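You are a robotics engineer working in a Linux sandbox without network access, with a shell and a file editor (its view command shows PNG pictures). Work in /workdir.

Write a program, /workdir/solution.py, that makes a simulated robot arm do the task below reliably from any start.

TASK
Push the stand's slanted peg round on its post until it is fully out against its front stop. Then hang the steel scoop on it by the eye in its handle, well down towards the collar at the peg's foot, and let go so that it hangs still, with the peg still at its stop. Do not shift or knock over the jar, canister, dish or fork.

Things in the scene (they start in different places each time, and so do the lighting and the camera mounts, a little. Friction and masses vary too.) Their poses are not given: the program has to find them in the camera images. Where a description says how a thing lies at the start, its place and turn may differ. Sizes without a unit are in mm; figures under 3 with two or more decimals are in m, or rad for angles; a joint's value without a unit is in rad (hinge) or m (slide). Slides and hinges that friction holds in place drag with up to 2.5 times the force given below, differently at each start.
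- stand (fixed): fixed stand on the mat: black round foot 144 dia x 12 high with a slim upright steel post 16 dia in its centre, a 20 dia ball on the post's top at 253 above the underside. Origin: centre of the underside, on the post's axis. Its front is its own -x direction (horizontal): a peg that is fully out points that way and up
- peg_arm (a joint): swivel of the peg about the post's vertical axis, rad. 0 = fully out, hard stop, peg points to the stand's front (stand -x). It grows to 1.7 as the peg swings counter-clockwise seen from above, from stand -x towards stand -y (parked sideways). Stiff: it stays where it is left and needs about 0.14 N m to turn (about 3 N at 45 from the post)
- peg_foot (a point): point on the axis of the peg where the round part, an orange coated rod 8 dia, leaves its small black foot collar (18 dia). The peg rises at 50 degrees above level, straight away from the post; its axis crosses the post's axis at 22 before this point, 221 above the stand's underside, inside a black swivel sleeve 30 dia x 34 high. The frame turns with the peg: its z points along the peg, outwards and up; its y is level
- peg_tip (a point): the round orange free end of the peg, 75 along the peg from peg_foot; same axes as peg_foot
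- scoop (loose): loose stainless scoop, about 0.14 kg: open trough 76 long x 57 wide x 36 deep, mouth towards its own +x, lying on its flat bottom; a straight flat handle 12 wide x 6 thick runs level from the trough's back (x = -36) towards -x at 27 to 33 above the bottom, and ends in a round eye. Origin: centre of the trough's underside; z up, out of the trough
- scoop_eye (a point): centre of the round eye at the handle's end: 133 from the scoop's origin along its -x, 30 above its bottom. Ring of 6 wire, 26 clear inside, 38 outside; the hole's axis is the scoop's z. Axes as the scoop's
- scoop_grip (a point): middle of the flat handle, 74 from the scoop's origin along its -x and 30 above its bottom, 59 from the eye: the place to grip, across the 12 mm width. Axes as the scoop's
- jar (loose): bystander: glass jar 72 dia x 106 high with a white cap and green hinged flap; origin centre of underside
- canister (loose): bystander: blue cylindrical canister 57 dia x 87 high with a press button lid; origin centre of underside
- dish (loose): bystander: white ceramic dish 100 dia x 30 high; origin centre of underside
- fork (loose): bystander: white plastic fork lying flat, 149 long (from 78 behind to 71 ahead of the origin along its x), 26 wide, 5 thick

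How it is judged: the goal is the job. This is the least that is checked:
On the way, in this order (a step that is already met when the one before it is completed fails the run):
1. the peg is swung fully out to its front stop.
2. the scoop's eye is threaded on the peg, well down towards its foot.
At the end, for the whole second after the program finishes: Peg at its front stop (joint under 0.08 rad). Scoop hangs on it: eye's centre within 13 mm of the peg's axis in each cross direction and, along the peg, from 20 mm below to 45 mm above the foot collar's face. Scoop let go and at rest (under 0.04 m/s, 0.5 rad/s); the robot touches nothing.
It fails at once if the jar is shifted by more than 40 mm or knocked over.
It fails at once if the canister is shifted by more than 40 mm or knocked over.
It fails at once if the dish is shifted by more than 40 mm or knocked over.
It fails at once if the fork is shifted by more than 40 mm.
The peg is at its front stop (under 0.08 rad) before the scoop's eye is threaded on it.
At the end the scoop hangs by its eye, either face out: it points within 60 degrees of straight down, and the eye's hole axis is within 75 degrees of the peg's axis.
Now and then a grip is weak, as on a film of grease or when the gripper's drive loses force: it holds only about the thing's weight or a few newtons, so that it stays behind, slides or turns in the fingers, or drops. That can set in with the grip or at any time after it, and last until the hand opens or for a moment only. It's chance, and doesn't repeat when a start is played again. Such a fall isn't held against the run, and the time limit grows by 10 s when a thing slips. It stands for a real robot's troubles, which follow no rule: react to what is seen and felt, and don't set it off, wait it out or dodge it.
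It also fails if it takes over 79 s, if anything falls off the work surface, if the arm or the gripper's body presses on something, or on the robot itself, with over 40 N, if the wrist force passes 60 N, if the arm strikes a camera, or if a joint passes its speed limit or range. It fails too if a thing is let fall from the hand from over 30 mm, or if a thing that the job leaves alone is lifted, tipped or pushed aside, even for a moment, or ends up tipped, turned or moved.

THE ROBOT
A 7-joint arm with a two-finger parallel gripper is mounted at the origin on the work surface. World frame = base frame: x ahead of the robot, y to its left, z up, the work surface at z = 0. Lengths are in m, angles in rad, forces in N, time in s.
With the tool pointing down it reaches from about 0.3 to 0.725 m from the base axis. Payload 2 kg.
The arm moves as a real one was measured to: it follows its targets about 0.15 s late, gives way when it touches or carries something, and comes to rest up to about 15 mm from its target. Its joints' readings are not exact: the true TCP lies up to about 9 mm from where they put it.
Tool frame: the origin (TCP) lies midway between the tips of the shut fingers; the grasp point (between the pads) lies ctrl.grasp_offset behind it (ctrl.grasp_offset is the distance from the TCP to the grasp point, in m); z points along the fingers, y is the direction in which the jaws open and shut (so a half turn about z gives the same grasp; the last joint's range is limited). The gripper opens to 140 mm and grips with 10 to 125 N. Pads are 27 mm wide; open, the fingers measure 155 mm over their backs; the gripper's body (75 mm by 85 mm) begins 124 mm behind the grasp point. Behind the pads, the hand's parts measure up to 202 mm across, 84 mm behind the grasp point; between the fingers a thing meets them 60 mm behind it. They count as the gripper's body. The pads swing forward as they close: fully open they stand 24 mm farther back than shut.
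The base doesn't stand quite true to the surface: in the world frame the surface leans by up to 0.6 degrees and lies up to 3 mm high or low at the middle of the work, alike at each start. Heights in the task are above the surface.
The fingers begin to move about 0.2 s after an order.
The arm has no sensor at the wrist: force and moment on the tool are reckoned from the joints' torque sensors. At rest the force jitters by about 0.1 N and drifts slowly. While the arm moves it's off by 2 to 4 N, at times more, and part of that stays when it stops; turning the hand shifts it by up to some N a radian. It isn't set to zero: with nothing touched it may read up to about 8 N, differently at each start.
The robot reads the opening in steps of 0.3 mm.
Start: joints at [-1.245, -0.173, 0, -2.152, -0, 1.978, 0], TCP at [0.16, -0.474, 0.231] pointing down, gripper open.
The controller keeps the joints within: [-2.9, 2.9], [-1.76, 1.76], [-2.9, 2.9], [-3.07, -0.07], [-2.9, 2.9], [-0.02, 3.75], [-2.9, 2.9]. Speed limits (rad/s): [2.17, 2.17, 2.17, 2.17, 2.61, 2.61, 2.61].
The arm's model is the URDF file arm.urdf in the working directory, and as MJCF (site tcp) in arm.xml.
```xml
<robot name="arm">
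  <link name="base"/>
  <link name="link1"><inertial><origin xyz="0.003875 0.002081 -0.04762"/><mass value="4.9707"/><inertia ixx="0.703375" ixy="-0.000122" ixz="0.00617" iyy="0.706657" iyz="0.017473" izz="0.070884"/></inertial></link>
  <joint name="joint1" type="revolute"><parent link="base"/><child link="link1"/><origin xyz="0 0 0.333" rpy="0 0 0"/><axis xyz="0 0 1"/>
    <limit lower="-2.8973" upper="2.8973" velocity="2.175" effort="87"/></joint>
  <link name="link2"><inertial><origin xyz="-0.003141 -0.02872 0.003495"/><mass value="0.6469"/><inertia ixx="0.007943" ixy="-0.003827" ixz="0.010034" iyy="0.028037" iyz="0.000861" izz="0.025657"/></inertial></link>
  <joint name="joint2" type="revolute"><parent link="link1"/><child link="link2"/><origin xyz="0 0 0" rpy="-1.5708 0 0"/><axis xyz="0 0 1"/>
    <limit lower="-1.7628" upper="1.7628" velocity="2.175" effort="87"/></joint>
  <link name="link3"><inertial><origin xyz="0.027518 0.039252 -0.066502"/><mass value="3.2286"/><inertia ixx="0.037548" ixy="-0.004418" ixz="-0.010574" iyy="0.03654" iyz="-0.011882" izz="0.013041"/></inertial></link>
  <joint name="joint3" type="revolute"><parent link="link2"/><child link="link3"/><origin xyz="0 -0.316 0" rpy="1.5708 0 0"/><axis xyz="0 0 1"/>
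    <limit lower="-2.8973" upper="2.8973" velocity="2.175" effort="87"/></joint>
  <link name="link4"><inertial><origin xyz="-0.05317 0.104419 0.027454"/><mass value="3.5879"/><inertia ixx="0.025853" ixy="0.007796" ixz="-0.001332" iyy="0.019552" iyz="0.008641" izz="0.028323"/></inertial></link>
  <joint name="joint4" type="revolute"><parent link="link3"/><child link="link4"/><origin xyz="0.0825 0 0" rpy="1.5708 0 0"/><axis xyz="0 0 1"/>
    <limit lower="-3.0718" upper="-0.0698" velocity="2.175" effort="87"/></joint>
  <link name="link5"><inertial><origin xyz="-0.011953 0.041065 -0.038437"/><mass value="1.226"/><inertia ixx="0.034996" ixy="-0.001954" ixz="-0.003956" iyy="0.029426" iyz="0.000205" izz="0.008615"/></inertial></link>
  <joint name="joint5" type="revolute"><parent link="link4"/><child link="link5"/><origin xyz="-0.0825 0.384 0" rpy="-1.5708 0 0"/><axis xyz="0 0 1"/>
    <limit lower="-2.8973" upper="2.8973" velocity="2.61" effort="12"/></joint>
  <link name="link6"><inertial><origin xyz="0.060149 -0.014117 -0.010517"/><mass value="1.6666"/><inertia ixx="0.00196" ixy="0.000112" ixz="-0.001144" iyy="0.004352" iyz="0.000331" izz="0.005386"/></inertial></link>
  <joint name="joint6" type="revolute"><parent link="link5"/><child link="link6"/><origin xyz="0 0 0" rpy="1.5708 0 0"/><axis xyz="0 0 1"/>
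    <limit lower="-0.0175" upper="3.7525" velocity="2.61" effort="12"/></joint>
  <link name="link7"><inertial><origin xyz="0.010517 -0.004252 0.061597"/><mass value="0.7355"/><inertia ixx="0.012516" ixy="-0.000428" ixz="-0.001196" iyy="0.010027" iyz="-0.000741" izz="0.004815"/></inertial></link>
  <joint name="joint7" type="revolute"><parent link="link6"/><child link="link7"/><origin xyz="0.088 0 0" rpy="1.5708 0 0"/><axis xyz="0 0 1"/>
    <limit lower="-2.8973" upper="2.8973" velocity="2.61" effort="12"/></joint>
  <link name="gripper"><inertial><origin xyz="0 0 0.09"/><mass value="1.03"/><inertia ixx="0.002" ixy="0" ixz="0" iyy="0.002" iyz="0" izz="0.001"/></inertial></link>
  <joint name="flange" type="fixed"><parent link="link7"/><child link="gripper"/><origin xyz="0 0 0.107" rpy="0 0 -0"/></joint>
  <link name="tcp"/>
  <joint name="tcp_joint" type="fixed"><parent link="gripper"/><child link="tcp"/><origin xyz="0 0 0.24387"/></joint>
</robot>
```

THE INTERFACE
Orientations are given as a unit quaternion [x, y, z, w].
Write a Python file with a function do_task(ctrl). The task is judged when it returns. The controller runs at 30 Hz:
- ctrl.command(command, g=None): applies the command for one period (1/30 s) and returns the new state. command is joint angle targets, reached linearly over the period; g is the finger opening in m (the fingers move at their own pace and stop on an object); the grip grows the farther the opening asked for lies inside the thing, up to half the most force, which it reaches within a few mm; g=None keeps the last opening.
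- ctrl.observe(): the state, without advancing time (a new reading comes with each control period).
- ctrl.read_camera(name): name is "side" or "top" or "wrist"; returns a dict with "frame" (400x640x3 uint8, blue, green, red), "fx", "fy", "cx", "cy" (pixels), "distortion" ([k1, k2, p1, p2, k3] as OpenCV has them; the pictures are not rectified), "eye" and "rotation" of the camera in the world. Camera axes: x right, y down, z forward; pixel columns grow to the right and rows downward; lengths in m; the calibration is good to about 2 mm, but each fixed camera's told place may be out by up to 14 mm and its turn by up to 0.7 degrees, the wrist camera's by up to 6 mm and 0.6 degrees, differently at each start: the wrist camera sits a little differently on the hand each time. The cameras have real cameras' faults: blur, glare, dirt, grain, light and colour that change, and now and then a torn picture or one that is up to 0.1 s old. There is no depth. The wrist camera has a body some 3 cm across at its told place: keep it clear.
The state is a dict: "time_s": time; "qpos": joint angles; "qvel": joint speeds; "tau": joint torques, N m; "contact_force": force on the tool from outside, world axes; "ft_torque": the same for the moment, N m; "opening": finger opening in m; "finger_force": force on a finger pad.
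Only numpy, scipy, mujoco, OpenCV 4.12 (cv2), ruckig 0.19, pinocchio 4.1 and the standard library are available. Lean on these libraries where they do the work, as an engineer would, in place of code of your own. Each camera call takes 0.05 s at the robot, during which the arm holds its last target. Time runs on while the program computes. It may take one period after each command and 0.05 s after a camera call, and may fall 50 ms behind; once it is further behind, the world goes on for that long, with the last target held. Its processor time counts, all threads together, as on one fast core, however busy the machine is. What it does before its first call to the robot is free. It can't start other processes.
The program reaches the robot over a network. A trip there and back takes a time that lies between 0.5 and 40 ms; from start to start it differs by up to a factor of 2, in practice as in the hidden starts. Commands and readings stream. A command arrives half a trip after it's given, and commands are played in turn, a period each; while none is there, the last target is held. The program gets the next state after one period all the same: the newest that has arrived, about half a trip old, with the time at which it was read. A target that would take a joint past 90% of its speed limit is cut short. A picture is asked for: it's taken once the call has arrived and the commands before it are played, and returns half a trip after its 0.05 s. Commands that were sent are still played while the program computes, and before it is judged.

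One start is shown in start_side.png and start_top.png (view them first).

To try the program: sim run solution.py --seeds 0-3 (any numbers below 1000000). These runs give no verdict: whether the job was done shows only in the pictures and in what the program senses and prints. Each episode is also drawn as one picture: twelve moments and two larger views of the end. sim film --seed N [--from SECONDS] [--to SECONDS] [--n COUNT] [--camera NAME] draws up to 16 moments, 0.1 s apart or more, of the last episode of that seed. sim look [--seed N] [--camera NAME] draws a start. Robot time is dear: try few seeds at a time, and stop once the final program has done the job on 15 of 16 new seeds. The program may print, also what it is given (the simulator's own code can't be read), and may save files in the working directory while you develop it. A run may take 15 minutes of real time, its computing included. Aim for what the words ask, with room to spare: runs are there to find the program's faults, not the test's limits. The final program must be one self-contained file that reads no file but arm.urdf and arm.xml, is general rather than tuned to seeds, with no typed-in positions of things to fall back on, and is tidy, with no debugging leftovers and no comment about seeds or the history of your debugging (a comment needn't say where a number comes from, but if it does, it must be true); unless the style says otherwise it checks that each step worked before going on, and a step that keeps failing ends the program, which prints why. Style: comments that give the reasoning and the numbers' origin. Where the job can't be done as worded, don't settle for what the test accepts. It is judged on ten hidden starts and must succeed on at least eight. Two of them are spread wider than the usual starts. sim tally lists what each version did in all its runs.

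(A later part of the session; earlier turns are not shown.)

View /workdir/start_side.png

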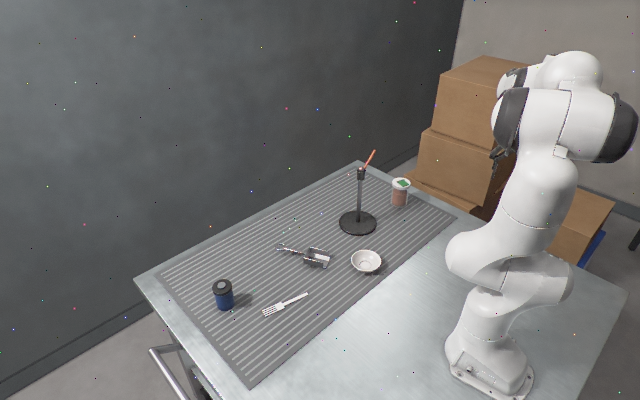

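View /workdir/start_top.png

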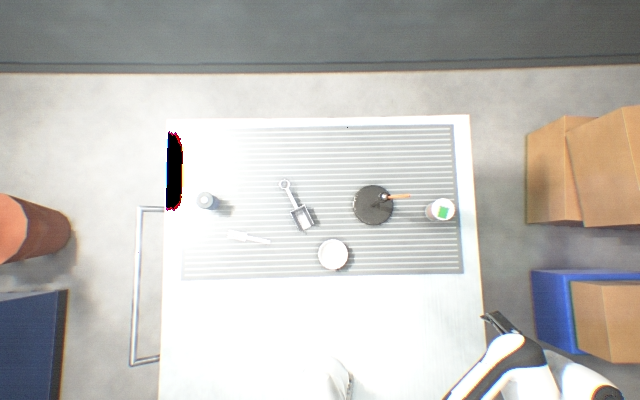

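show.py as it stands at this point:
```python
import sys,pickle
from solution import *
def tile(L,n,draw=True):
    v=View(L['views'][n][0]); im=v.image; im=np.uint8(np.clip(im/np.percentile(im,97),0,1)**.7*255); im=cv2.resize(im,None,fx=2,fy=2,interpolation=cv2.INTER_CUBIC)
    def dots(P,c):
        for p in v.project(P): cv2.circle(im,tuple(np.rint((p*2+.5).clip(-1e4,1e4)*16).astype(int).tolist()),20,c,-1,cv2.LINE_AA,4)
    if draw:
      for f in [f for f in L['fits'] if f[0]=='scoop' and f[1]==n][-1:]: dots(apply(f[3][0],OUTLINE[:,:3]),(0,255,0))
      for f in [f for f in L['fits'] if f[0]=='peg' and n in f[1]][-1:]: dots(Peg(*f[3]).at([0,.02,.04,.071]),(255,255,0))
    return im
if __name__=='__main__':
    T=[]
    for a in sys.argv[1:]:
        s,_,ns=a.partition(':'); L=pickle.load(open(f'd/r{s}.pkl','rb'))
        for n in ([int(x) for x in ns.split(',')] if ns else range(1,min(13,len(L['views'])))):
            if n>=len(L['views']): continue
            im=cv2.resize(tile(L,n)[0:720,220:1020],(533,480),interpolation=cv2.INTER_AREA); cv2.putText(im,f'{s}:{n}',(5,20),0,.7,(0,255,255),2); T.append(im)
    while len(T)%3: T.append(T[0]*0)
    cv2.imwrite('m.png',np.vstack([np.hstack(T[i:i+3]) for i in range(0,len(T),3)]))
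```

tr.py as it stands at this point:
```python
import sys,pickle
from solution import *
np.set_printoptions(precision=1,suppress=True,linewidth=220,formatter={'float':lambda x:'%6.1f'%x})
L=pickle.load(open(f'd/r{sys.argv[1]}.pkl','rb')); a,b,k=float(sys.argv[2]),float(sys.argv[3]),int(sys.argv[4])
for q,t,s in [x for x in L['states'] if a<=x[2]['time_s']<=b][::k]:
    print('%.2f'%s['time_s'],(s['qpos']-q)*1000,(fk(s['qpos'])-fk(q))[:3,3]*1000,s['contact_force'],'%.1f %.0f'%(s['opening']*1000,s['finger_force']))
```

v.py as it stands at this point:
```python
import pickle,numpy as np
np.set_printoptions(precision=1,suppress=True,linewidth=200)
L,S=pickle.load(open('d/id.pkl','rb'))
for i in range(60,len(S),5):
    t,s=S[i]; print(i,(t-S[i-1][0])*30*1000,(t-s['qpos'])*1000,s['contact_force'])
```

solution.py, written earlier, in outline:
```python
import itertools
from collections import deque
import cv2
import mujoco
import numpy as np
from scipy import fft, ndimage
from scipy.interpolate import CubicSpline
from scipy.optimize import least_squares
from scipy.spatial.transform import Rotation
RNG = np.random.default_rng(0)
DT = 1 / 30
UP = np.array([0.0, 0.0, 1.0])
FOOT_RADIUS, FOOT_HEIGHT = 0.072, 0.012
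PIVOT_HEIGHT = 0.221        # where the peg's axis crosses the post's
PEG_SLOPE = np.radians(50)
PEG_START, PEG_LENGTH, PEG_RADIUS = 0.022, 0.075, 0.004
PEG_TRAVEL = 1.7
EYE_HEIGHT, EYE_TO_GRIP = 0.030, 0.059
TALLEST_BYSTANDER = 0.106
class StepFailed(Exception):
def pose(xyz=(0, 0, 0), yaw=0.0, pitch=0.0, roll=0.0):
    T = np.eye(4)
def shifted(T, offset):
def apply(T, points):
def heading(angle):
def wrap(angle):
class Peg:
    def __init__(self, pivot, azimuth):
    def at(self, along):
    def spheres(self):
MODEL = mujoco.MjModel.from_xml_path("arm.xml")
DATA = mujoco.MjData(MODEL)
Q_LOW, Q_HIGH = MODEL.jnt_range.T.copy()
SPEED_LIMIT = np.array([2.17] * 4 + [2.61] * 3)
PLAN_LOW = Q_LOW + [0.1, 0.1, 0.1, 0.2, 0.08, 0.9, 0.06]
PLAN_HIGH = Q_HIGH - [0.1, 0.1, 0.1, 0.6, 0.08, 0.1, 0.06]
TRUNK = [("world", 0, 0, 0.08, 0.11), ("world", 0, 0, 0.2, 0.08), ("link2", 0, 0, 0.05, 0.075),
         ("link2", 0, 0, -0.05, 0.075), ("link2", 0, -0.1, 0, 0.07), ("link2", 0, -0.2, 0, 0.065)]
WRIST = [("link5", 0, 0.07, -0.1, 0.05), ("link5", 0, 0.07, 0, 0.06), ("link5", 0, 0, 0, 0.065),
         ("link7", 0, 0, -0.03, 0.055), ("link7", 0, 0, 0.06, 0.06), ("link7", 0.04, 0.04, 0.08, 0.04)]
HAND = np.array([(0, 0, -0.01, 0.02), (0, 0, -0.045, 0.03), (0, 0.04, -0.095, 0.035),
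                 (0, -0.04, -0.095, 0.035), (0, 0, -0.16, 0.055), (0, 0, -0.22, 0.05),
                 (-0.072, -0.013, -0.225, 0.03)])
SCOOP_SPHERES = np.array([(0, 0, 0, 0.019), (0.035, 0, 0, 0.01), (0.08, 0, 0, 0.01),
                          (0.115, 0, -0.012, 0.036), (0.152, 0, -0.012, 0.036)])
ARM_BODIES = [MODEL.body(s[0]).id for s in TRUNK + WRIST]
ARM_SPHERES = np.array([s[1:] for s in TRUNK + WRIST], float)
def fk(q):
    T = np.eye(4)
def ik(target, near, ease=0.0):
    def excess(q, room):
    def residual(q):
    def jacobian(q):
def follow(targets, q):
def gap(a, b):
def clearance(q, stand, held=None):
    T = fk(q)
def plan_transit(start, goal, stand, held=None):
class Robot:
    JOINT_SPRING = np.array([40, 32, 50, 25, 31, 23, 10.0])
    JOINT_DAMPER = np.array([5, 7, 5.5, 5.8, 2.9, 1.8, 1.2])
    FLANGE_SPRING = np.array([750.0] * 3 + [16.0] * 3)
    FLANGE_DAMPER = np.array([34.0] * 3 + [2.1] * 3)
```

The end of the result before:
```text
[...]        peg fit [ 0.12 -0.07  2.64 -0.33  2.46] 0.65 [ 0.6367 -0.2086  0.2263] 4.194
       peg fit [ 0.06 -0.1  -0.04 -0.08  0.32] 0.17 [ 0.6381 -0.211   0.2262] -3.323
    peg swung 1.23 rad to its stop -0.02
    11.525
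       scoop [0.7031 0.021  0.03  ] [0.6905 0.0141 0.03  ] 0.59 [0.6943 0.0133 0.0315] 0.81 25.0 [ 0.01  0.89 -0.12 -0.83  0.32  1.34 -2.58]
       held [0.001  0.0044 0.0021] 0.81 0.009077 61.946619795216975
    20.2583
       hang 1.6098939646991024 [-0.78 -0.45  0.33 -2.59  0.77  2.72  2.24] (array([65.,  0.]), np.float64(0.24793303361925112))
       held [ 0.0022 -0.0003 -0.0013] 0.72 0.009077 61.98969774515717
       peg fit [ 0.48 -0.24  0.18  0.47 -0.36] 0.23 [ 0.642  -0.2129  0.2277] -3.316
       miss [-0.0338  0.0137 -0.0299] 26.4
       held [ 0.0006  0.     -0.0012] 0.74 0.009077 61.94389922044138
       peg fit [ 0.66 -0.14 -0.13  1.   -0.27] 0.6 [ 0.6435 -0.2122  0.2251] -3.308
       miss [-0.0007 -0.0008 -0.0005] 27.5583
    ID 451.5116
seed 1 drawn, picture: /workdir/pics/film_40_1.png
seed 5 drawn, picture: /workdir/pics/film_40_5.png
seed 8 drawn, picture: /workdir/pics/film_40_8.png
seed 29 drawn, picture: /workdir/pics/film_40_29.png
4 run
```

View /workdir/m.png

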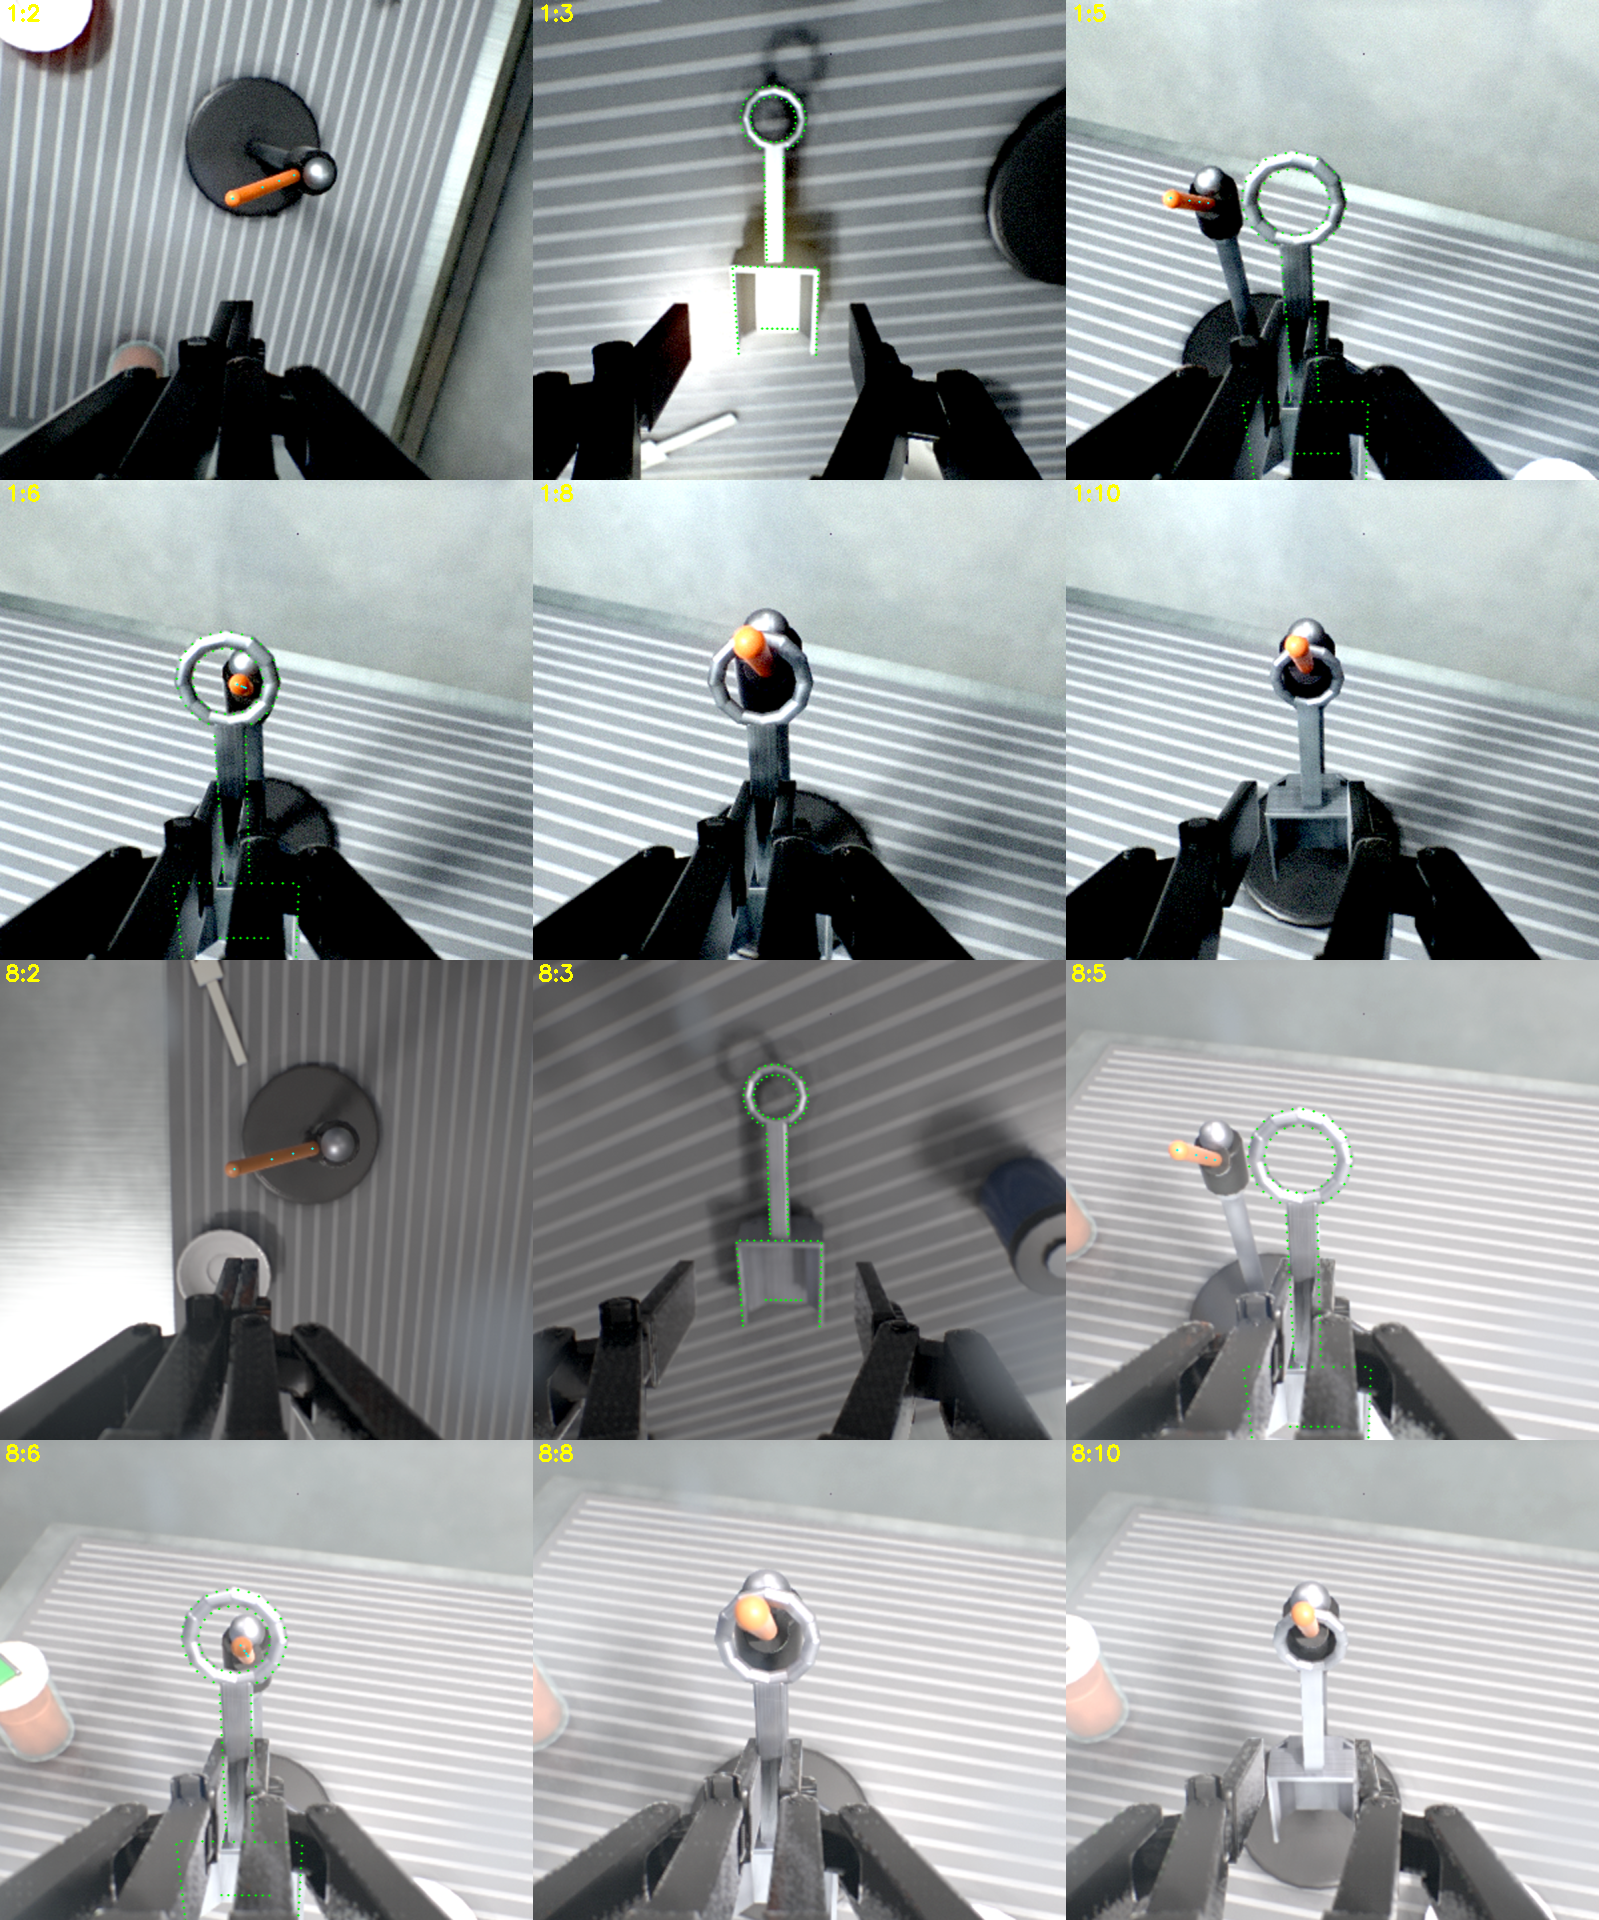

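```bash
cd /workdir; python3 show.py 1:1 5:1,2,6,8,10 29:1,2,5,6,9,11; cat > pk.py <<'E'
import sys,pickle
from solution import *
for s in sys.argv[1:]:
    S=pickle.load(open(f'd/r{s}.pkl','rb'))['states']; F=np.array([x[2]['contact_force'] for x in S]); T=np.array([x[2]['time_s'] for x in S]); n=np.linalg.norm(F-F[:5].mean(0),axis=1)
    print(s,' '.join('%d:%.0f'%(t,n[(T>=t)&(T<t+1)].max()) for t in range(int(T[-1])) if ((T>=t)&(T<t+1)).any()))
E
python3 pk.py 1 5 8 29; python3 tr.py 8 5 10.5 2
```

View /workdir/m.png

```text
1 0:4 1:10 2:9 3:11 4:11 5:10 6:10 7:6 8:14 9:12 10:5 11:2 12:4 13:10 14:11 15:7 16:8 17:8 18:8 19:8 20:7 21:9 22:9 23:7 24:9 25:9 26:11 27:10 28:8 29:9 30:9 31:9 32:9 33:10 34:10
5 0:3 1:4 2:5 3:6 4:6 5:8 6:10 7:14 8:24 9:21 10:4 11:4 12:3 13:7 14:9 15:9 16:9 17:10 18:9 19:11 20:9 21:10 22:9 23:7 24:5 25:5 26:6 27:6 28:5 29:4 30:5 31:3 32:5 33:4 34:4 35:4
8 0:3 1:5 2:6 3:8 4:8 5:9 6:11 7:14 8:25 9:28 10:4 11:4 12:8 13:12 14:11 15:12 16:10 17:12 18:12 19:11 20:12 21:12 22:11 23:10 24:10 25:10 26:11 27:10 28:10 29:9 30:11 31:9 32:9 33:9
29 0:2 1:3 2:5 3:7 4:8 5:6 6:6 7:9 8:20 9:20 10:4 11:5 12:9 13:9 14:9 15:9 16:11 17:9 18:11 19:9 20:7 21:12 22:11 23:11 24:11 25:10 26:10 27:12 28:9 29:8 30:11 31:10 32:10 33:10
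5.01 [   1.1   -1.5   -2.8   -1.9   -0.2    1.0   -1.4] [  -0.2   -0.9   -0.1] [   6.3    1.0    2.4] 0.0 0
5.08 [   2.7    1.3   -4.4    1.0   -0.2    0.8  -21.4] [   0.7   -0.7   -0.2] [   6.7    0.6    2.9] 0.0 0
5.14 [   5.5    6.6   -7.3    6.6   -0.3    0.5  -52.4] [   2.4   -0.5   -0.2] [   7.4    0.3    3.0] 0.0 0
5.21 [   6.0    9.4   -7.1    9.0   -0.5    0.2  -52.8] [   3.0   -0.1   -0.4] [   6.5    1.3    2.5] 0.0 0
5.28 [   5.9    9.9   -5.8    9.2   -0.8   -0.1  -50.4] [   2.9    0.4   -0.6] [   6.5   -0.7    1.4] 0.0 0
5.34 [   5.8    9.1   -4.9    8.6   -1.2   -0.3  -48.8] [   2.6    0.6   -0.5] [   5.4   -0.8    1.2] 0.0 0
5.41 [   5.7    7.8   -4.7    7.7   -1.6   -0.5  -48.2] [   2.3    0.5   -0.2] [   6.0   -0.6    3.3] 0.0 0
5.47 [   5.4    6.4   -4.8    6.9   -2.1   -0.7  -48.0] [   2.1    0.1    0.1] [   6.8    1.0    1.9] 0.0 0
5.54 [   5.2    5.4   -5.1    6.2   -2.7   -0.9  -48.1] [   1.9   -0.3    0.2] [   6.1    0.9    0.6] 0.0 0
5.61 [   5.2    4.7   -5.4    5.7   -3.4   -1.0  -48.2] [   1.7   -0.7    0.3] [   5.1   -0.2    0.3] 0.0 0
5.67 [   5.2    4.5   -5.6    5.3   -4.2   -1.2  -48.1] [   1.6   -1.0    0.2] [   4.4   -0.5    1.1] 0.0 0
5.74 [   5.4    4.5   -5.7    5.2   -5.0   -1.3  -47.9] [   1.6   -1.3    0.2] [   5.0   -1.1    1.2] 0.0 0
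5.81 [   5.5    4.6   -5.8    5.0   -5.8   -1.3  -47.7] [   1.5   -1.5    0.1] [   5.7   -1.6    1.7] 0.0 0
5.88 [   5.1    5.0   -6.1    5.7   -6.8   -0.7  -47.8] [   2.1   -2.0    0.2] [   6.8   -2.9    0.6] -0.0 2
5.94 [   3.4    6.6   -7.1    7.5   -7.9    0.5  -49.0] [   3.5   -3.4    0.4] [   8.9   -1.9    1.8] 0.0 2
6.01 [   2.4    8.9   -7.8    9.2   -9.1    2.1  -49.7] [   4.7   -4.3    0.3] [   7.0   -4.0    2.2] -0.0 2
6.08 [   1.2   10.7   -8.4   11.1  -10.4    2.3  -50.5] [   5.6   -5.3    0.4] [   8.4   -3.5    0.2] -0.0 2
6.14 [   0.3   11.8   -8.7   12.2  -11.9    2.3  -50.9] [   6.2   -6.2    0.4] [   9.6   -5.4    0.1] -0.0 2
6.21 [  -0.3   12.1   -8.9   12.5  -13.3    2.3  -51.2] [   6.5   -6.9    0.4] [   8.0   -5.3   -0.1] -0.0 2
6.28 [  -0.8   11.6   -9.0   12.0  -14.9    2.4  -51.3] [   6.5   -7.7    0.5] [   6.7   -4.3   -0.2] -0.0 2
6.34 [  -1.0   10.6   -9.0   11.0  -16.5    2.5  -51.1] [   6.3   -8.3    0.5] [   6.6   -2.4    1.7] -0.0 2
6.41 [  -1.2    9.5   -9.0    9.9  -18.3    2.5  -50.9] [   6.1   -8.9    0.5] [   7.6   -6.4    1.2] -0.0 2
6.47 [  -1.3    8.3   -9.1    8.7  -20.0    2.6  -50.7] [   5.9   -9.5    0.5] [   8.3   -6.0    2.1] -0.0 2
6.54 [  -1.4    7.2   -9.1    7.6  -21.9    2.7  -50.5] [   5.8  -10.1    0.5] [   5.0   -7.1    1.1] -0.0 2
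6.61 [  -1.6    6.1   -9.3    6.5  -23.8    2.8  -50.3] [   5.6  -10.9    0.6] [   5.0   -6.8    0.0] -0.0 2
6.67 [  -1.8    4.9   -9.4    5.3  -25.8    2.9  -50.2] [   5.5  -11.6    0.6] [   4.3   -5.2    2.9] -0.0 2
6.74 [  -1.9    3.7   -9.6    4.2  -27.8    3.0  -50.2] [   5.3  -12.4    0.7] [   5.4   -5.7    1.8] -0.0 2
6.81 [  -2.2    2.3   -9.7    2.8  -29.6    3.1  -50.3] [   5.1  -13.2    0.7] [   3.7   -7.4    1.7] -0.0 2
6.88 [  -2.4    0.7   -9.9    1.2  -30.9    3.2  -50.7] [   4.8  -13.8    0.7] [   5.2   -6.9    1.9] -0.0 2
6.94 [  -2.7   -1.3  -10.0   -0.7  -31.7    3.3  -51.2] [   4.4  -14.3    0.7] [   2.2   -7.1    2.0] -0.0 2
7.01 [  -2.9   -3.4  -10.2   -2.7  -32.2    3.5  -51.8] [   3.9  -14.8    0.8] [   0.2   -5.4    3.4] 0.0 2
7.08 [  -3.0   -5.4  -10.2   -4.8  -32.4    3.5  -52.2] [   3.3  -15.0    0.7] [   0.2   -5.5    2.1] 0.0 2
7.14 [  -3.0   -7.1  -10.1   -6.5  -32.3    3.1  -52.5] [   2.7  -15.1    0.7] [  -0.1   -7.4    3.5] 0.0 2
7.21 [  -2.9   -8.4  -10.1   -7.7  -32.1    2.3  -52.6] [   2.0  -15.2    0.6] [  -0.0   -7.6    3.0] 0.0 2
7.28 [  -2.7   -9.4  -10.0   -8.6  -31.9    1.3  -52.5] [   1.4  -15.2    0.5] [  -0.9   -7.3    2.6] 0.0 2
7.34 [  -2.7  -10.1  -10.0   -9.3  -31.6    0.0  -52.5] [   0.8  -15.3    0.4] [  -1.3   -8.1    5.6] 0.0 2
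7.41 [  -2.5  -10.7   -9.9   -9.7  -31.3   -1.5  -52.5] [   0.2  -15.3    0.4] [  -3.0   -8.8    5.7] 0.0 2
7.47 [  -2.4  -10.8   -9.9   -9.8  -30.9   -3.2  -52.6] [  -0.4  -15.3    0.3] [  -2.3   -5.8    5.0] -0.0 3
7.54 [  -2.2  -10.8   -9.9  -10.0  -30.4   -4.2  -52.5] [  -0.8  -15.2    0.1] [  -3.1   -7.1    4.4] -0.0 3
7.61 [  -2.0  -11.1   -9.9  -10.4  -29.9   -5.0  -52.5] [  -1.3  -15.1   -0.1] [  -2.0   -5.1    4.8] -0.0 3
7.67 [  -2.5  -11.5  -10.1  -10.7  -30.8   -6.7  -52.7] [  -1.7  -15.8   -0.2] [  -3.4   -9.5    5.4] -0.0 5
7.74 [  -4.9  -12.2  -11.2  -11.2  -32.5   -8.0  -55.0] [  -1.8  -18.0   -0.2] [  -3.0   -7.8    6.0] 0.0 4
7.81 [  -6.4  -13.1  -12.0  -11.5  -34.6  -10.6  -56.9] [  -2.2  -19.9   -0.1] [  -3.0  -11.5    5.3] 0.0 5
7.88 [  -8.5  -14.2  -12.7  -12.2  -36.6  -12.9  -58.8] [  -2.7  -22.0   -0.1] [  -3.0  -12.0    4.5] 0.0 5
7.94 [ -10.3  -15.6  -13.2  -13.0  -38.6  -15.5  -60.4] [  -3.3  -23.9   -0.0] [  -3.4  -13.4    5.0] 0.0 6
8.01 [ -12.3  -17.2  -13.7  -14.1  -40.5  -18.0  -62.0] [  -3.9  -25.9    0.0] [  -4.6  -13.7    6.5] 0.0 7
8.07 [ -14.2  -18.9  -14.1  -15.4  -42.3  -20.1  -63.4] [  -4.5  -27.8    0.1] [  -3.4  -14.7    4.8] 0.0 7
8.14 [ -15.9  -20.5  -14.2  -16.9  -44.1  -21.8  -64.5] [  -5.1  -29.5   -0.0] [  -3.9  -17.0    5.2] 0.0 8
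8.21 [ -18.1  -22.8  -14.6  -18.4  -45.7  -24.6  -66.1] [  -5.9  -31.6    0.1] [  -5.1  -16.4    3.7] 0.0 8
8.28 [ -19.8  -24.9  -14.8  -20.0  -47.3  -27.3  -67.4] [  -6.9  -33.4    0.1] [  -5.5  -16.1    4.5] 0.0 9
8.34 [ -21.5  -27.2  -15.2  -21.7  -48.7  -30.3  -68.7] [  -7.9  -35.3    0.2] [  -5.2  -18.3    5.5] 0.0 9
8.41 [ -23.1  -29.4  -15.6  -23.2  -50.1  -33.5  -69.9] [  -9.0  -37.1    0.2] [  -5.9  -19.2    6.2] 0.0 10
8.47 [ -24.5  -31.5  -16.0  -24.6  -51.6  -37.2  -71.0] [ -10.1  -38.9    0.3] [  -8.8  -18.5    7.2] -0.0 10
8.54 [ -25.8  -33.4  -16.3  -25.9  -53.3  -41.1  -71.8] [ -11.4  -40.7    0.3] [  -8.2  -20.6    8.3] -0.0 11
8.61 [ -27.0  -35.4  -16.2  -27.0  -55.4  -45.3  -72.4] [ -12.7  -42.4    0.4] [  -7.6  -22.0    7.3] -0.0 11
8.68 [ -28.4  -37.5  -15.7  -28.1  -57.6  -49.7  -72.8] [ -14.1  -44.2    0.5] [  -8.0  -20.8    7.3] -0.0 11
8.74 [ -29.0  -38.2  -14.7  -28.8  -59.8  -52.1  -72.2] [ -14.8  -45.2    0.4] [ -11.3  -20.8    8.1] -0.0 13
8.81 [ -29.4  -39.8  -15.0  -29.2  -62.8  -57.3  -72.6] [ -16.2  -47.0    0.6] [ -10.2  -22.0    7.7] -0.0 13
8.88 [ -28.7  -41.7  -16.5  -30.5  -65.0  -61.7  -73.5] [ -17.6  -48.7    0.7] [ -11.0  -21.1    6.7] -0.0 13
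8.94 [ -26.8  -43.5  -19.2  -31.8  -67.2  -66.5  -74.5] [ -19.2  -50.3    0.7] [ -11.2  -23.4    8.4] -0.0 13
9.01 [ -28.8  -43.2  -17.1  -30.5  -68.5  -71.5  -54.8] [ -20.3  -51.2    0.8] [ -10.9  -25.6    7.4] -0.0 14
9.07 [ -35.7  -40.4   -9.3  -26.4  -69.2  -76.9  -13.0] [ -20.8  -51.3    0.9] [ -11.5  -25.7    8.9] -0.0 14
9.14 [ -36.5  -39.1   -6.8  -25.1  -72.3  -77.5    0.2] [ -20.5  -51.5    0.9] [ -10.0  -22.6    7.3] -0.0 13
9.21 [ -36.1  -37.0   -4.2  -22.8  -75.4  -77.5    8.7] [ -20.0  -50.9    1.0] [ -10.0  -21.7    6.7] -0.0 13
9.28 [ -35.8  -33.8   -1.3  -19.5  -78.3  -77.6   23.3] [ -19.2  -50.0    1.1] [  -8.6  -18.1    4.5] -0.0 12
9.34 [ -35.7  -29.4    2.1  -15.2  -80.3  -76.3   41.2] [ -17.8  -48.4    1.1] [  -7.0  -17.4    4.1] -0.0 11
9.41 [ -35.7  -24.0    5.5  -10.5  -80.8  -73.8   59.8] [ -16.0  -46.2    1.0] [  -6.3  -16.2    4.4] -0.0 10
9.47 [ -35.7  -18.4    8.9   -5.5  -79.5  -70.1   77.7] [ -14.0  -43.3    0.9] [  -6.6  -14.8    3.3] -0.0 10
9.54 [ -35.3  -13.2   12.1   -1.4  -77.1  -64.6   94.3] [ -11.7  -40.0    0.8] [  -3.9  -12.7    1.6] -0.0 8
9.61 [ -34.5   -8.8   15.2    1.6  -74.9  -56.3  109.2] [  -8.9  -36.5    0.7] [  -1.9  -13.9    2.4] -0.0 8
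9.68 [ -33.0   -5.0   18.0    3.9  -71.2  -48.6  120.5] [  -6.6  -32.5    0.5] [  -2.1  -10.8    4.1] -0.0 6
9.74 [ -29.8   -2.1   20.9    5.4  -67.0  -40.9  129.5] [  -4.9  -27.7    0.4] [   0.4   -8.2    0.7] -0.0 5
9.81 [ -26.5   -0.1   23.1    5.9  -62.2  -33.0  134.7] [  -3.3  -23.1    0.3] [  -1.1   -5.2    2.8] -0.0 3
9.88 [ -21.9    1.2   24.8    5.8  -57.1  -25.9  136.5] [  -2.3  -18.3    0.1] [   0.5   -2.0    0.9] -0.0 2
9.94 [ -16.9    1.8   25.6    5.2  -51.4  -19.9  134.7] [  -1.6  -13.6    0.0] [   0.5   -0.9    1.2] -0.0 1
10.01 [ -12.2    1.3   25.3    3.9  -44.2  -15.4  128.4] [  -1.7   -9.2   -0.1] [  -1.9    0.9    0.8] -0.0 0
10.07 [  -8.0   -0.1   23.8    2.8  -38.4  -15.1  118.1] [  -2.7   -6.3    0.0] [  -2.7    1.0    3.6] -0.0 0
10.14 [  -5.4   -1.7   21.1    1.4  -34.6  -15.0  104.1] [  -3.4   -5.2    0.1] [  -0.5   -1.0    1.3] -0.0 0
10.21 [  -4.0   -2.5   17.3    0.7  -31.4  -14.9   87.1] [  -3.6   -5.3    0.2] [  -0.5    0.2    1.6] -0.0 0
10.28 [  -3.2   -2.5   13.3    0.6  -29.1  -14.9   68.6] [  -3.5   -5.8    0.2] [   1.0    0.3    2.5] -0.0 0
10.34 [  -2.3   -1.9    9.6    1.1  -27.4  -15.0   50.7] [  -3.3   -6.3    0.2] [   0.7   -0.6    1.6] -0.0 0
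10.41 [  -1.1   -1.1    6.6    1.8  -26.4  -15.1   34.5] [  -3.0   -6.6    0.1] [   0.3   -0.2    1.3] -0.0 0
10.47 [   0.3   -0.2    4.3    2.5  -25.9  -15.1   21.4] [  -2.8   -6.7    0.1] [   1.8    0.3    1.6] -0.0 0
```

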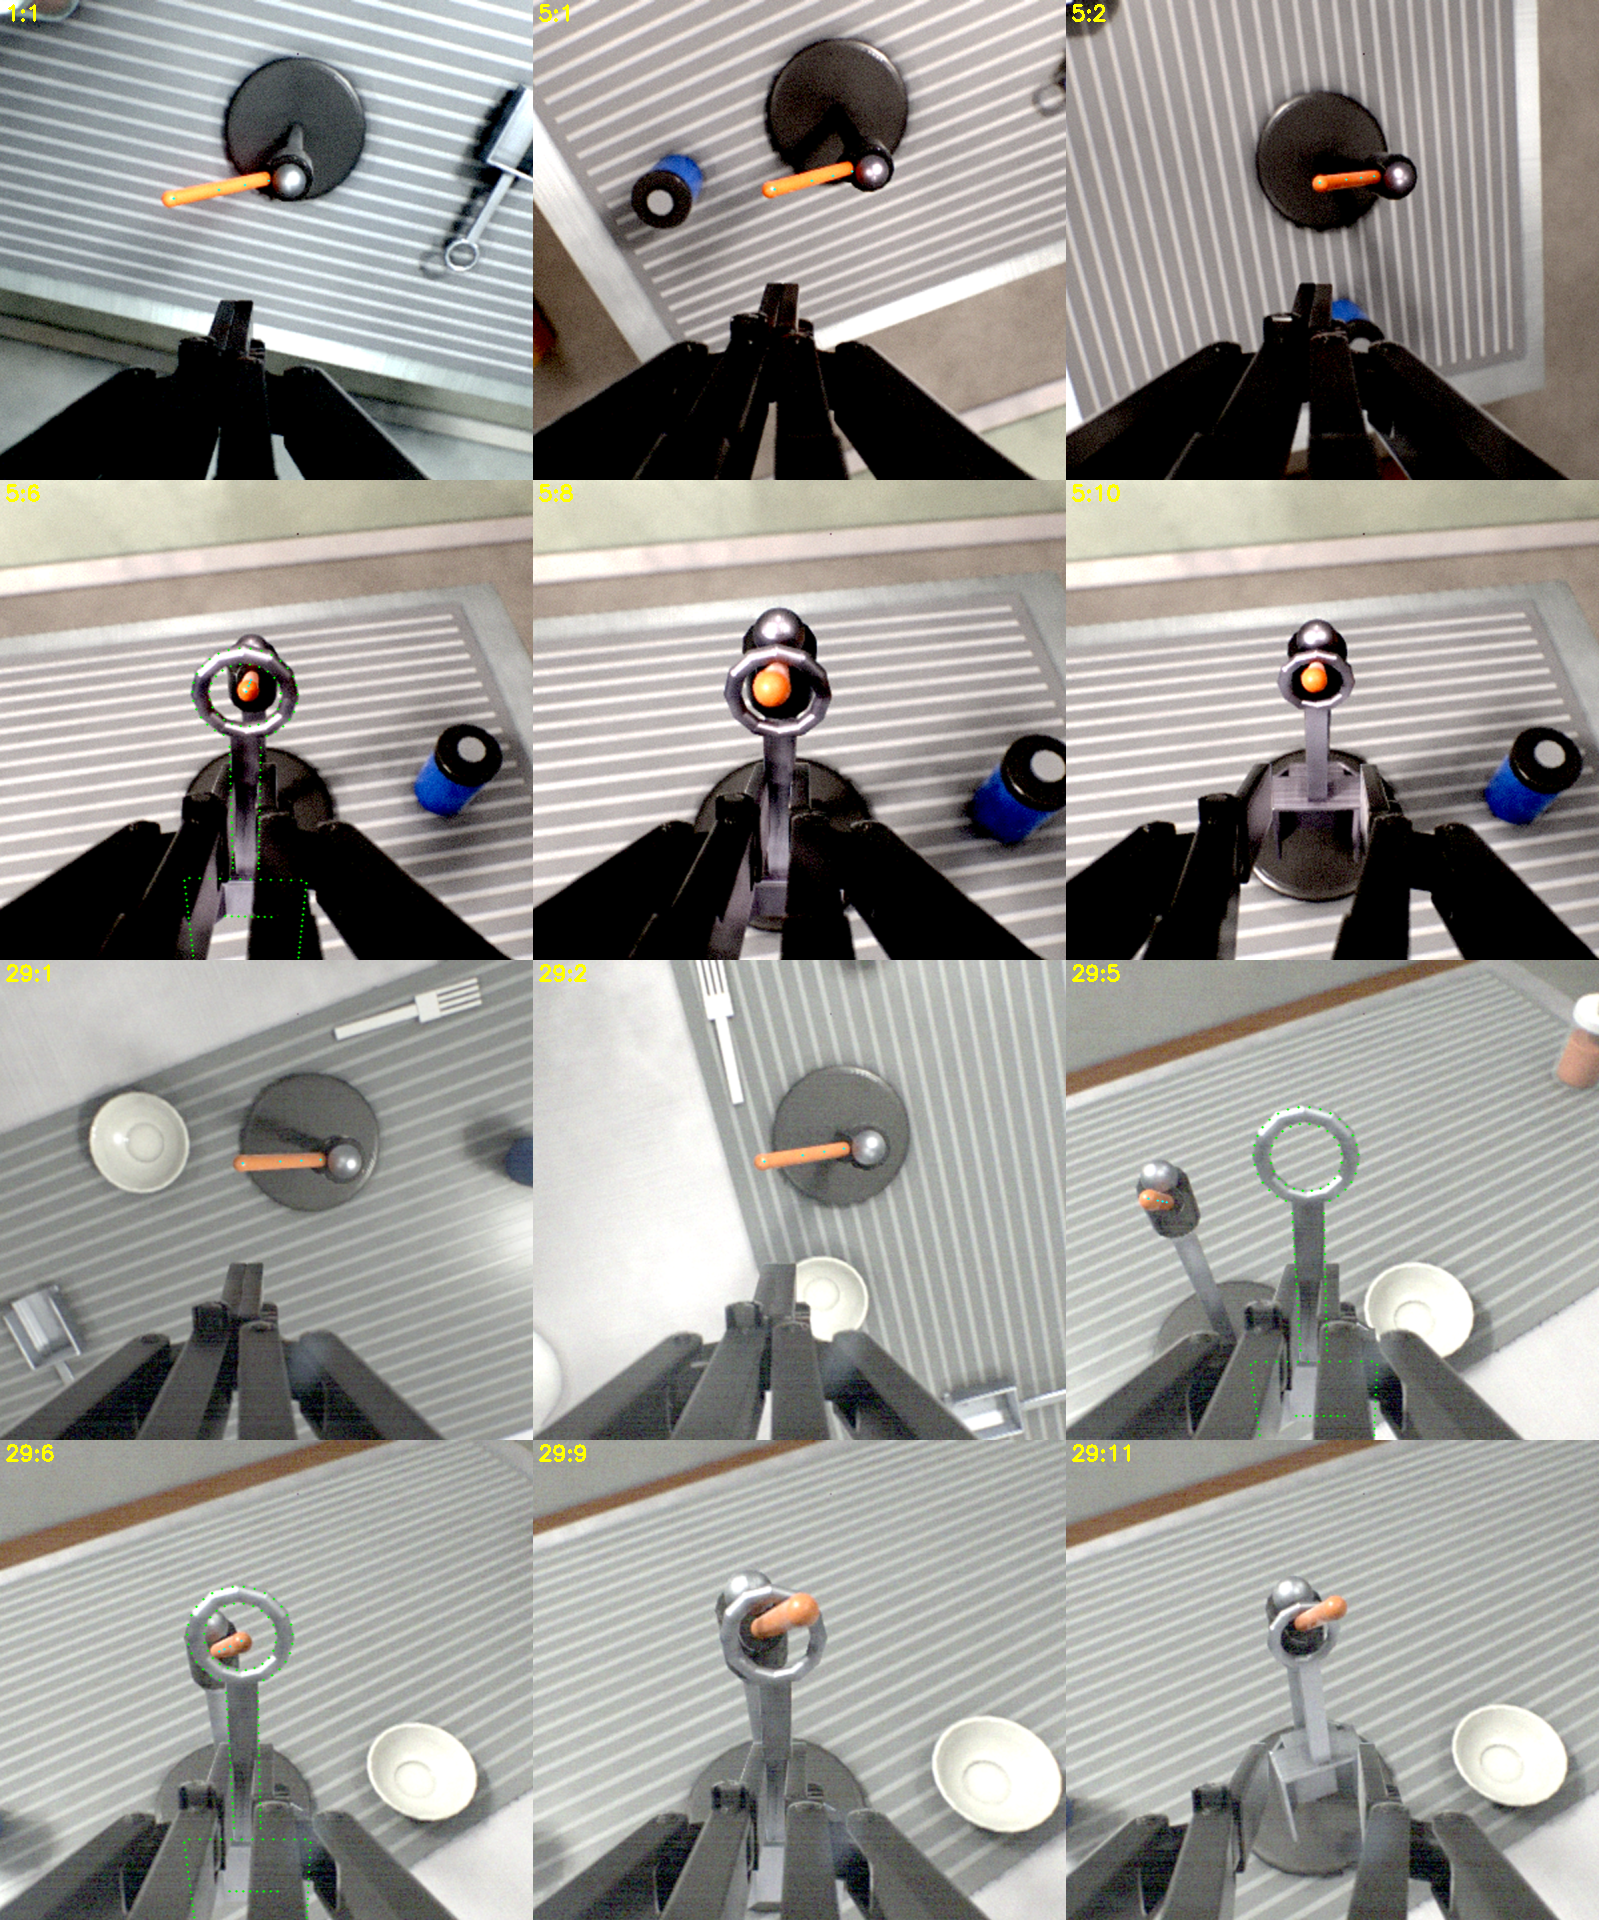

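```bash
cd /workdir; cat > v.py <<'E'
import pickle,solution
from solution import *
np.set_printoptions(precision=2,suppress=True,linewidth=220)
for s in (1,2,5,8,29):
    L=pickle.load(open(f'd/r{s}.pkl','rb'))
    fr=[sh for v in L['views'][-12:] for sh in v[0]]
    G=[]
    for f in fr:
        g=View([f]*3).grey(); g=cv2.GaussianBlur(g,(0,0),1); G.append(cv2.normalize(g,None,0,255,cv2.NORM_MINMAX).astype('u1'))
    P=np.array([(x,y) for x in range(265,330,6) for y in range(130,260,6)],'f4')
    print(s,np.array([np.percentile(np.linalg.norm(cv2.calcOpticalFlowPyrLK(a,b,P,None,winSize=(15,15),maxLevel=1)[0]-P,axis=1),85) for a,b in zip(G,G[1:])]))
    for ln in (.073,.075,.077,.079,.081):
        solution.PEG_LENGTH=ln; f=[f for f in L['fits'] if f[0]=='peg']; print(ln,end='')
        k=f[0]; fit_peg([View(L['views'][n][0]) for n in k[1]],Peg(*k[3]),np.array([.04,.04,.03,.3]))
for i in (16,26,10,5,6,18):
    L=[c for c in pickle.load(open(f'd/a{i}.pkl','rb'))[0] if c['name']=='top']; v=View((L+L)[:3])
E
python3 v.py; python3 -c "
import cv2,pickle
L=pickle.load(open('d/a16.pkl','rb'))[0]
cv2.imwrite('m.png',cv2.resize(L[0]['frame'][110:290,170:470],None,fx=4,fy=4,interpolation=cv2.INTER_CUBIC))"
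```

View /workdir/m.png

```text
1 [0.71 0.49 0.41 0.31 0.39 0.36 0.42 0.6  0.44 0.35 0.31 0.35 0.43 0.36 0.43 0.41 0.48 0.62 0.98 0.62 0.33 0.33 0.37 0.46 0.56 0.72 0.32 0.29 0.57 0.31 0.56 0.75 0.63 0.4  0.73]
0.073   peg fit [-0.15  0.06  0.82 -0.01  0.28] 0.2 [ 0.64 -0.14  0.25] 4.882
0.075   peg fit [-0.1   0.06  0.55 -0.01  0.39] 0.18 [ 0.64 -0.14  0.24] 4.882
0.077   peg fit [-0.06  0.05  0.28 -0.02  0.5 ] 0.18 [ 0.64 -0.14  0.24] 4.882
0.079   peg fit [-0.02  0.05  0.01 -0.02  0.6 ] 0.21 [ 0.65 -0.14  0.23] 4.882
0.081   peg fit [ 0.03  0.04 -0.26 -0.02  0.7 ] 0.21 [ 0.65 -0.14  0.22] 4.882
2 [0.25 0.13 0.23 0.31 0.33 0.24 0.13 0.09 0.1  0.12 0.07 0.07 0.09 0.36 0.35 0.07 0.15 0.25 0.14 0.17 0.16 0.22 0.18 0.12 0.06 0.12 0.18 0.13 0.09 0.1  0.04 0.14 0.09 0.15 0.06]
0.073   peg fit [-0.12 -0.01  0.53 -0.01  0.11] 0.13 [0.66 0.17 0.24] 3.85
0.075   peg fit [-0.06 -0.    0.27 -0.01  0.19] 0.12 [0.67 0.17 0.23] 3.85
0.077   peg fit [ 0.01  0.01  0.01 -0.01  0.27] 0.11 [0.67 0.17 0.22] 3.85
0.079   peg fit [ 0.07  0.02 -0.24 -0.01  0.34] 0.12 [0.67 0.17 0.21] 3.849
0.081   peg fit [ 0.14  0.03 -0.5  -0.01  0.41] 0.13 [0.67 0.17 0.21] 3.849
5 [0.29 0.33 0.27 0.19 0.24 0.29 0.2  0.19 0.49 0.5  0.29 0.33 0.26 0.23 0.25 0.26 0.25 0.24 0.23 0.21 0.21 0.28 0.24 0.26 0.24 0.24 0.23 0.2  0.25 0.36 0.25 0.24 0.28 0.37 0.27]
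0.073   peg fit [-0.21  0.05  1.12 -0.05 -0.08] 0.33 [ 0.63 -0.21  0.26] 4.178
0.075   peg fit [-0.16  0.05  0.87 -0.05  0.03] 0.33 [ 0.63 -0.21  0.25] 4.178
0.077   peg fit [-0.1   0.05  0.62 -0.06  0.13] 0.31 [ 0.63 -0.21  0.24] 4.178
0.079   peg fit [-0.05  0.06  0.37 -0.06  0.21] 0.3 [ 0.63 -0.21  0.24] 4.177
0.081   peg fit [ 0.    0.06  0.12 -0.06  0.29] 0.3 [ 0.64 -0.21  0.23] 4.177
8 [0.44 0.38 0.34 0.35 0.35 0.32 0.33 0.5  0.46 0.45 0.31 0.41 0.48 0.34 0.37 0.4  0.33 0.39 0.32 0.28 0.16 0.82 0.83 0.84 0.57 0.37 0.31 0.37 0.36 0.4  0.22 0.35 0.28 0.32 0.34]
0.073   peg fit [-0.03 -0.    0.51  0.   -0.2 ] 0.17 [0.49 0.14 0.24] 4.112
0.075   peg fit [-0.01  0.01  0.23  0.   -0.1 ] 0.18 [0.49 0.14 0.23] 4.112
0.077   peg fit [ 0.01  0.02 -0.05  0.   -0.01] 0.18 [0.49 0.14 0.22] 4.112
0.079   peg fit [ 0.03  0.03 -0.33  0.    0.07] 0.17 [0.49 0.14 0.21] 4.113
0.081   peg fit [ 0.05  0.03 -0.61  0.01  0.15] 0.16 [0.49 0.14 0.2 ] 4.113
29 [0.8  0.89 0.79 1.49 0.96 0.68 0.75 0.66 1.03 0.78 1.04 0.71 0.78 0.78 0.9  0.83 0.67 0.98 0.88 1.16 0.78 1.21 1.39 0.73 0.82 0.94 1.03 0.53 0.75 0.88 1.07 0.83 0.88 0.9  0.79]
0.073   peg fit [-0.04 -0.01  0.53  0.    0.03] 0.12 [0.46 0.16 0.24] 4.294
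0.075   peg fit [-0.02  0.01  0.25  0.    0.12] 0.12 [0.46 0.16 0.23] 4.294
0.077   peg fit [ 0.01  0.02 -0.03  0.    0.21] 0.12 [0.46 0.16 0.22] 4.294
0.079   peg fit [ 0.03  0.03 -0.31  0.    0.3 ] 0.13 [0.46 0.16 0.21] 4.295
0.081   peg fit [ 0.05  0.04 -0.59  0.01  0.38] 0.15 [0.46 0.16 0.2 ] 4.295
```

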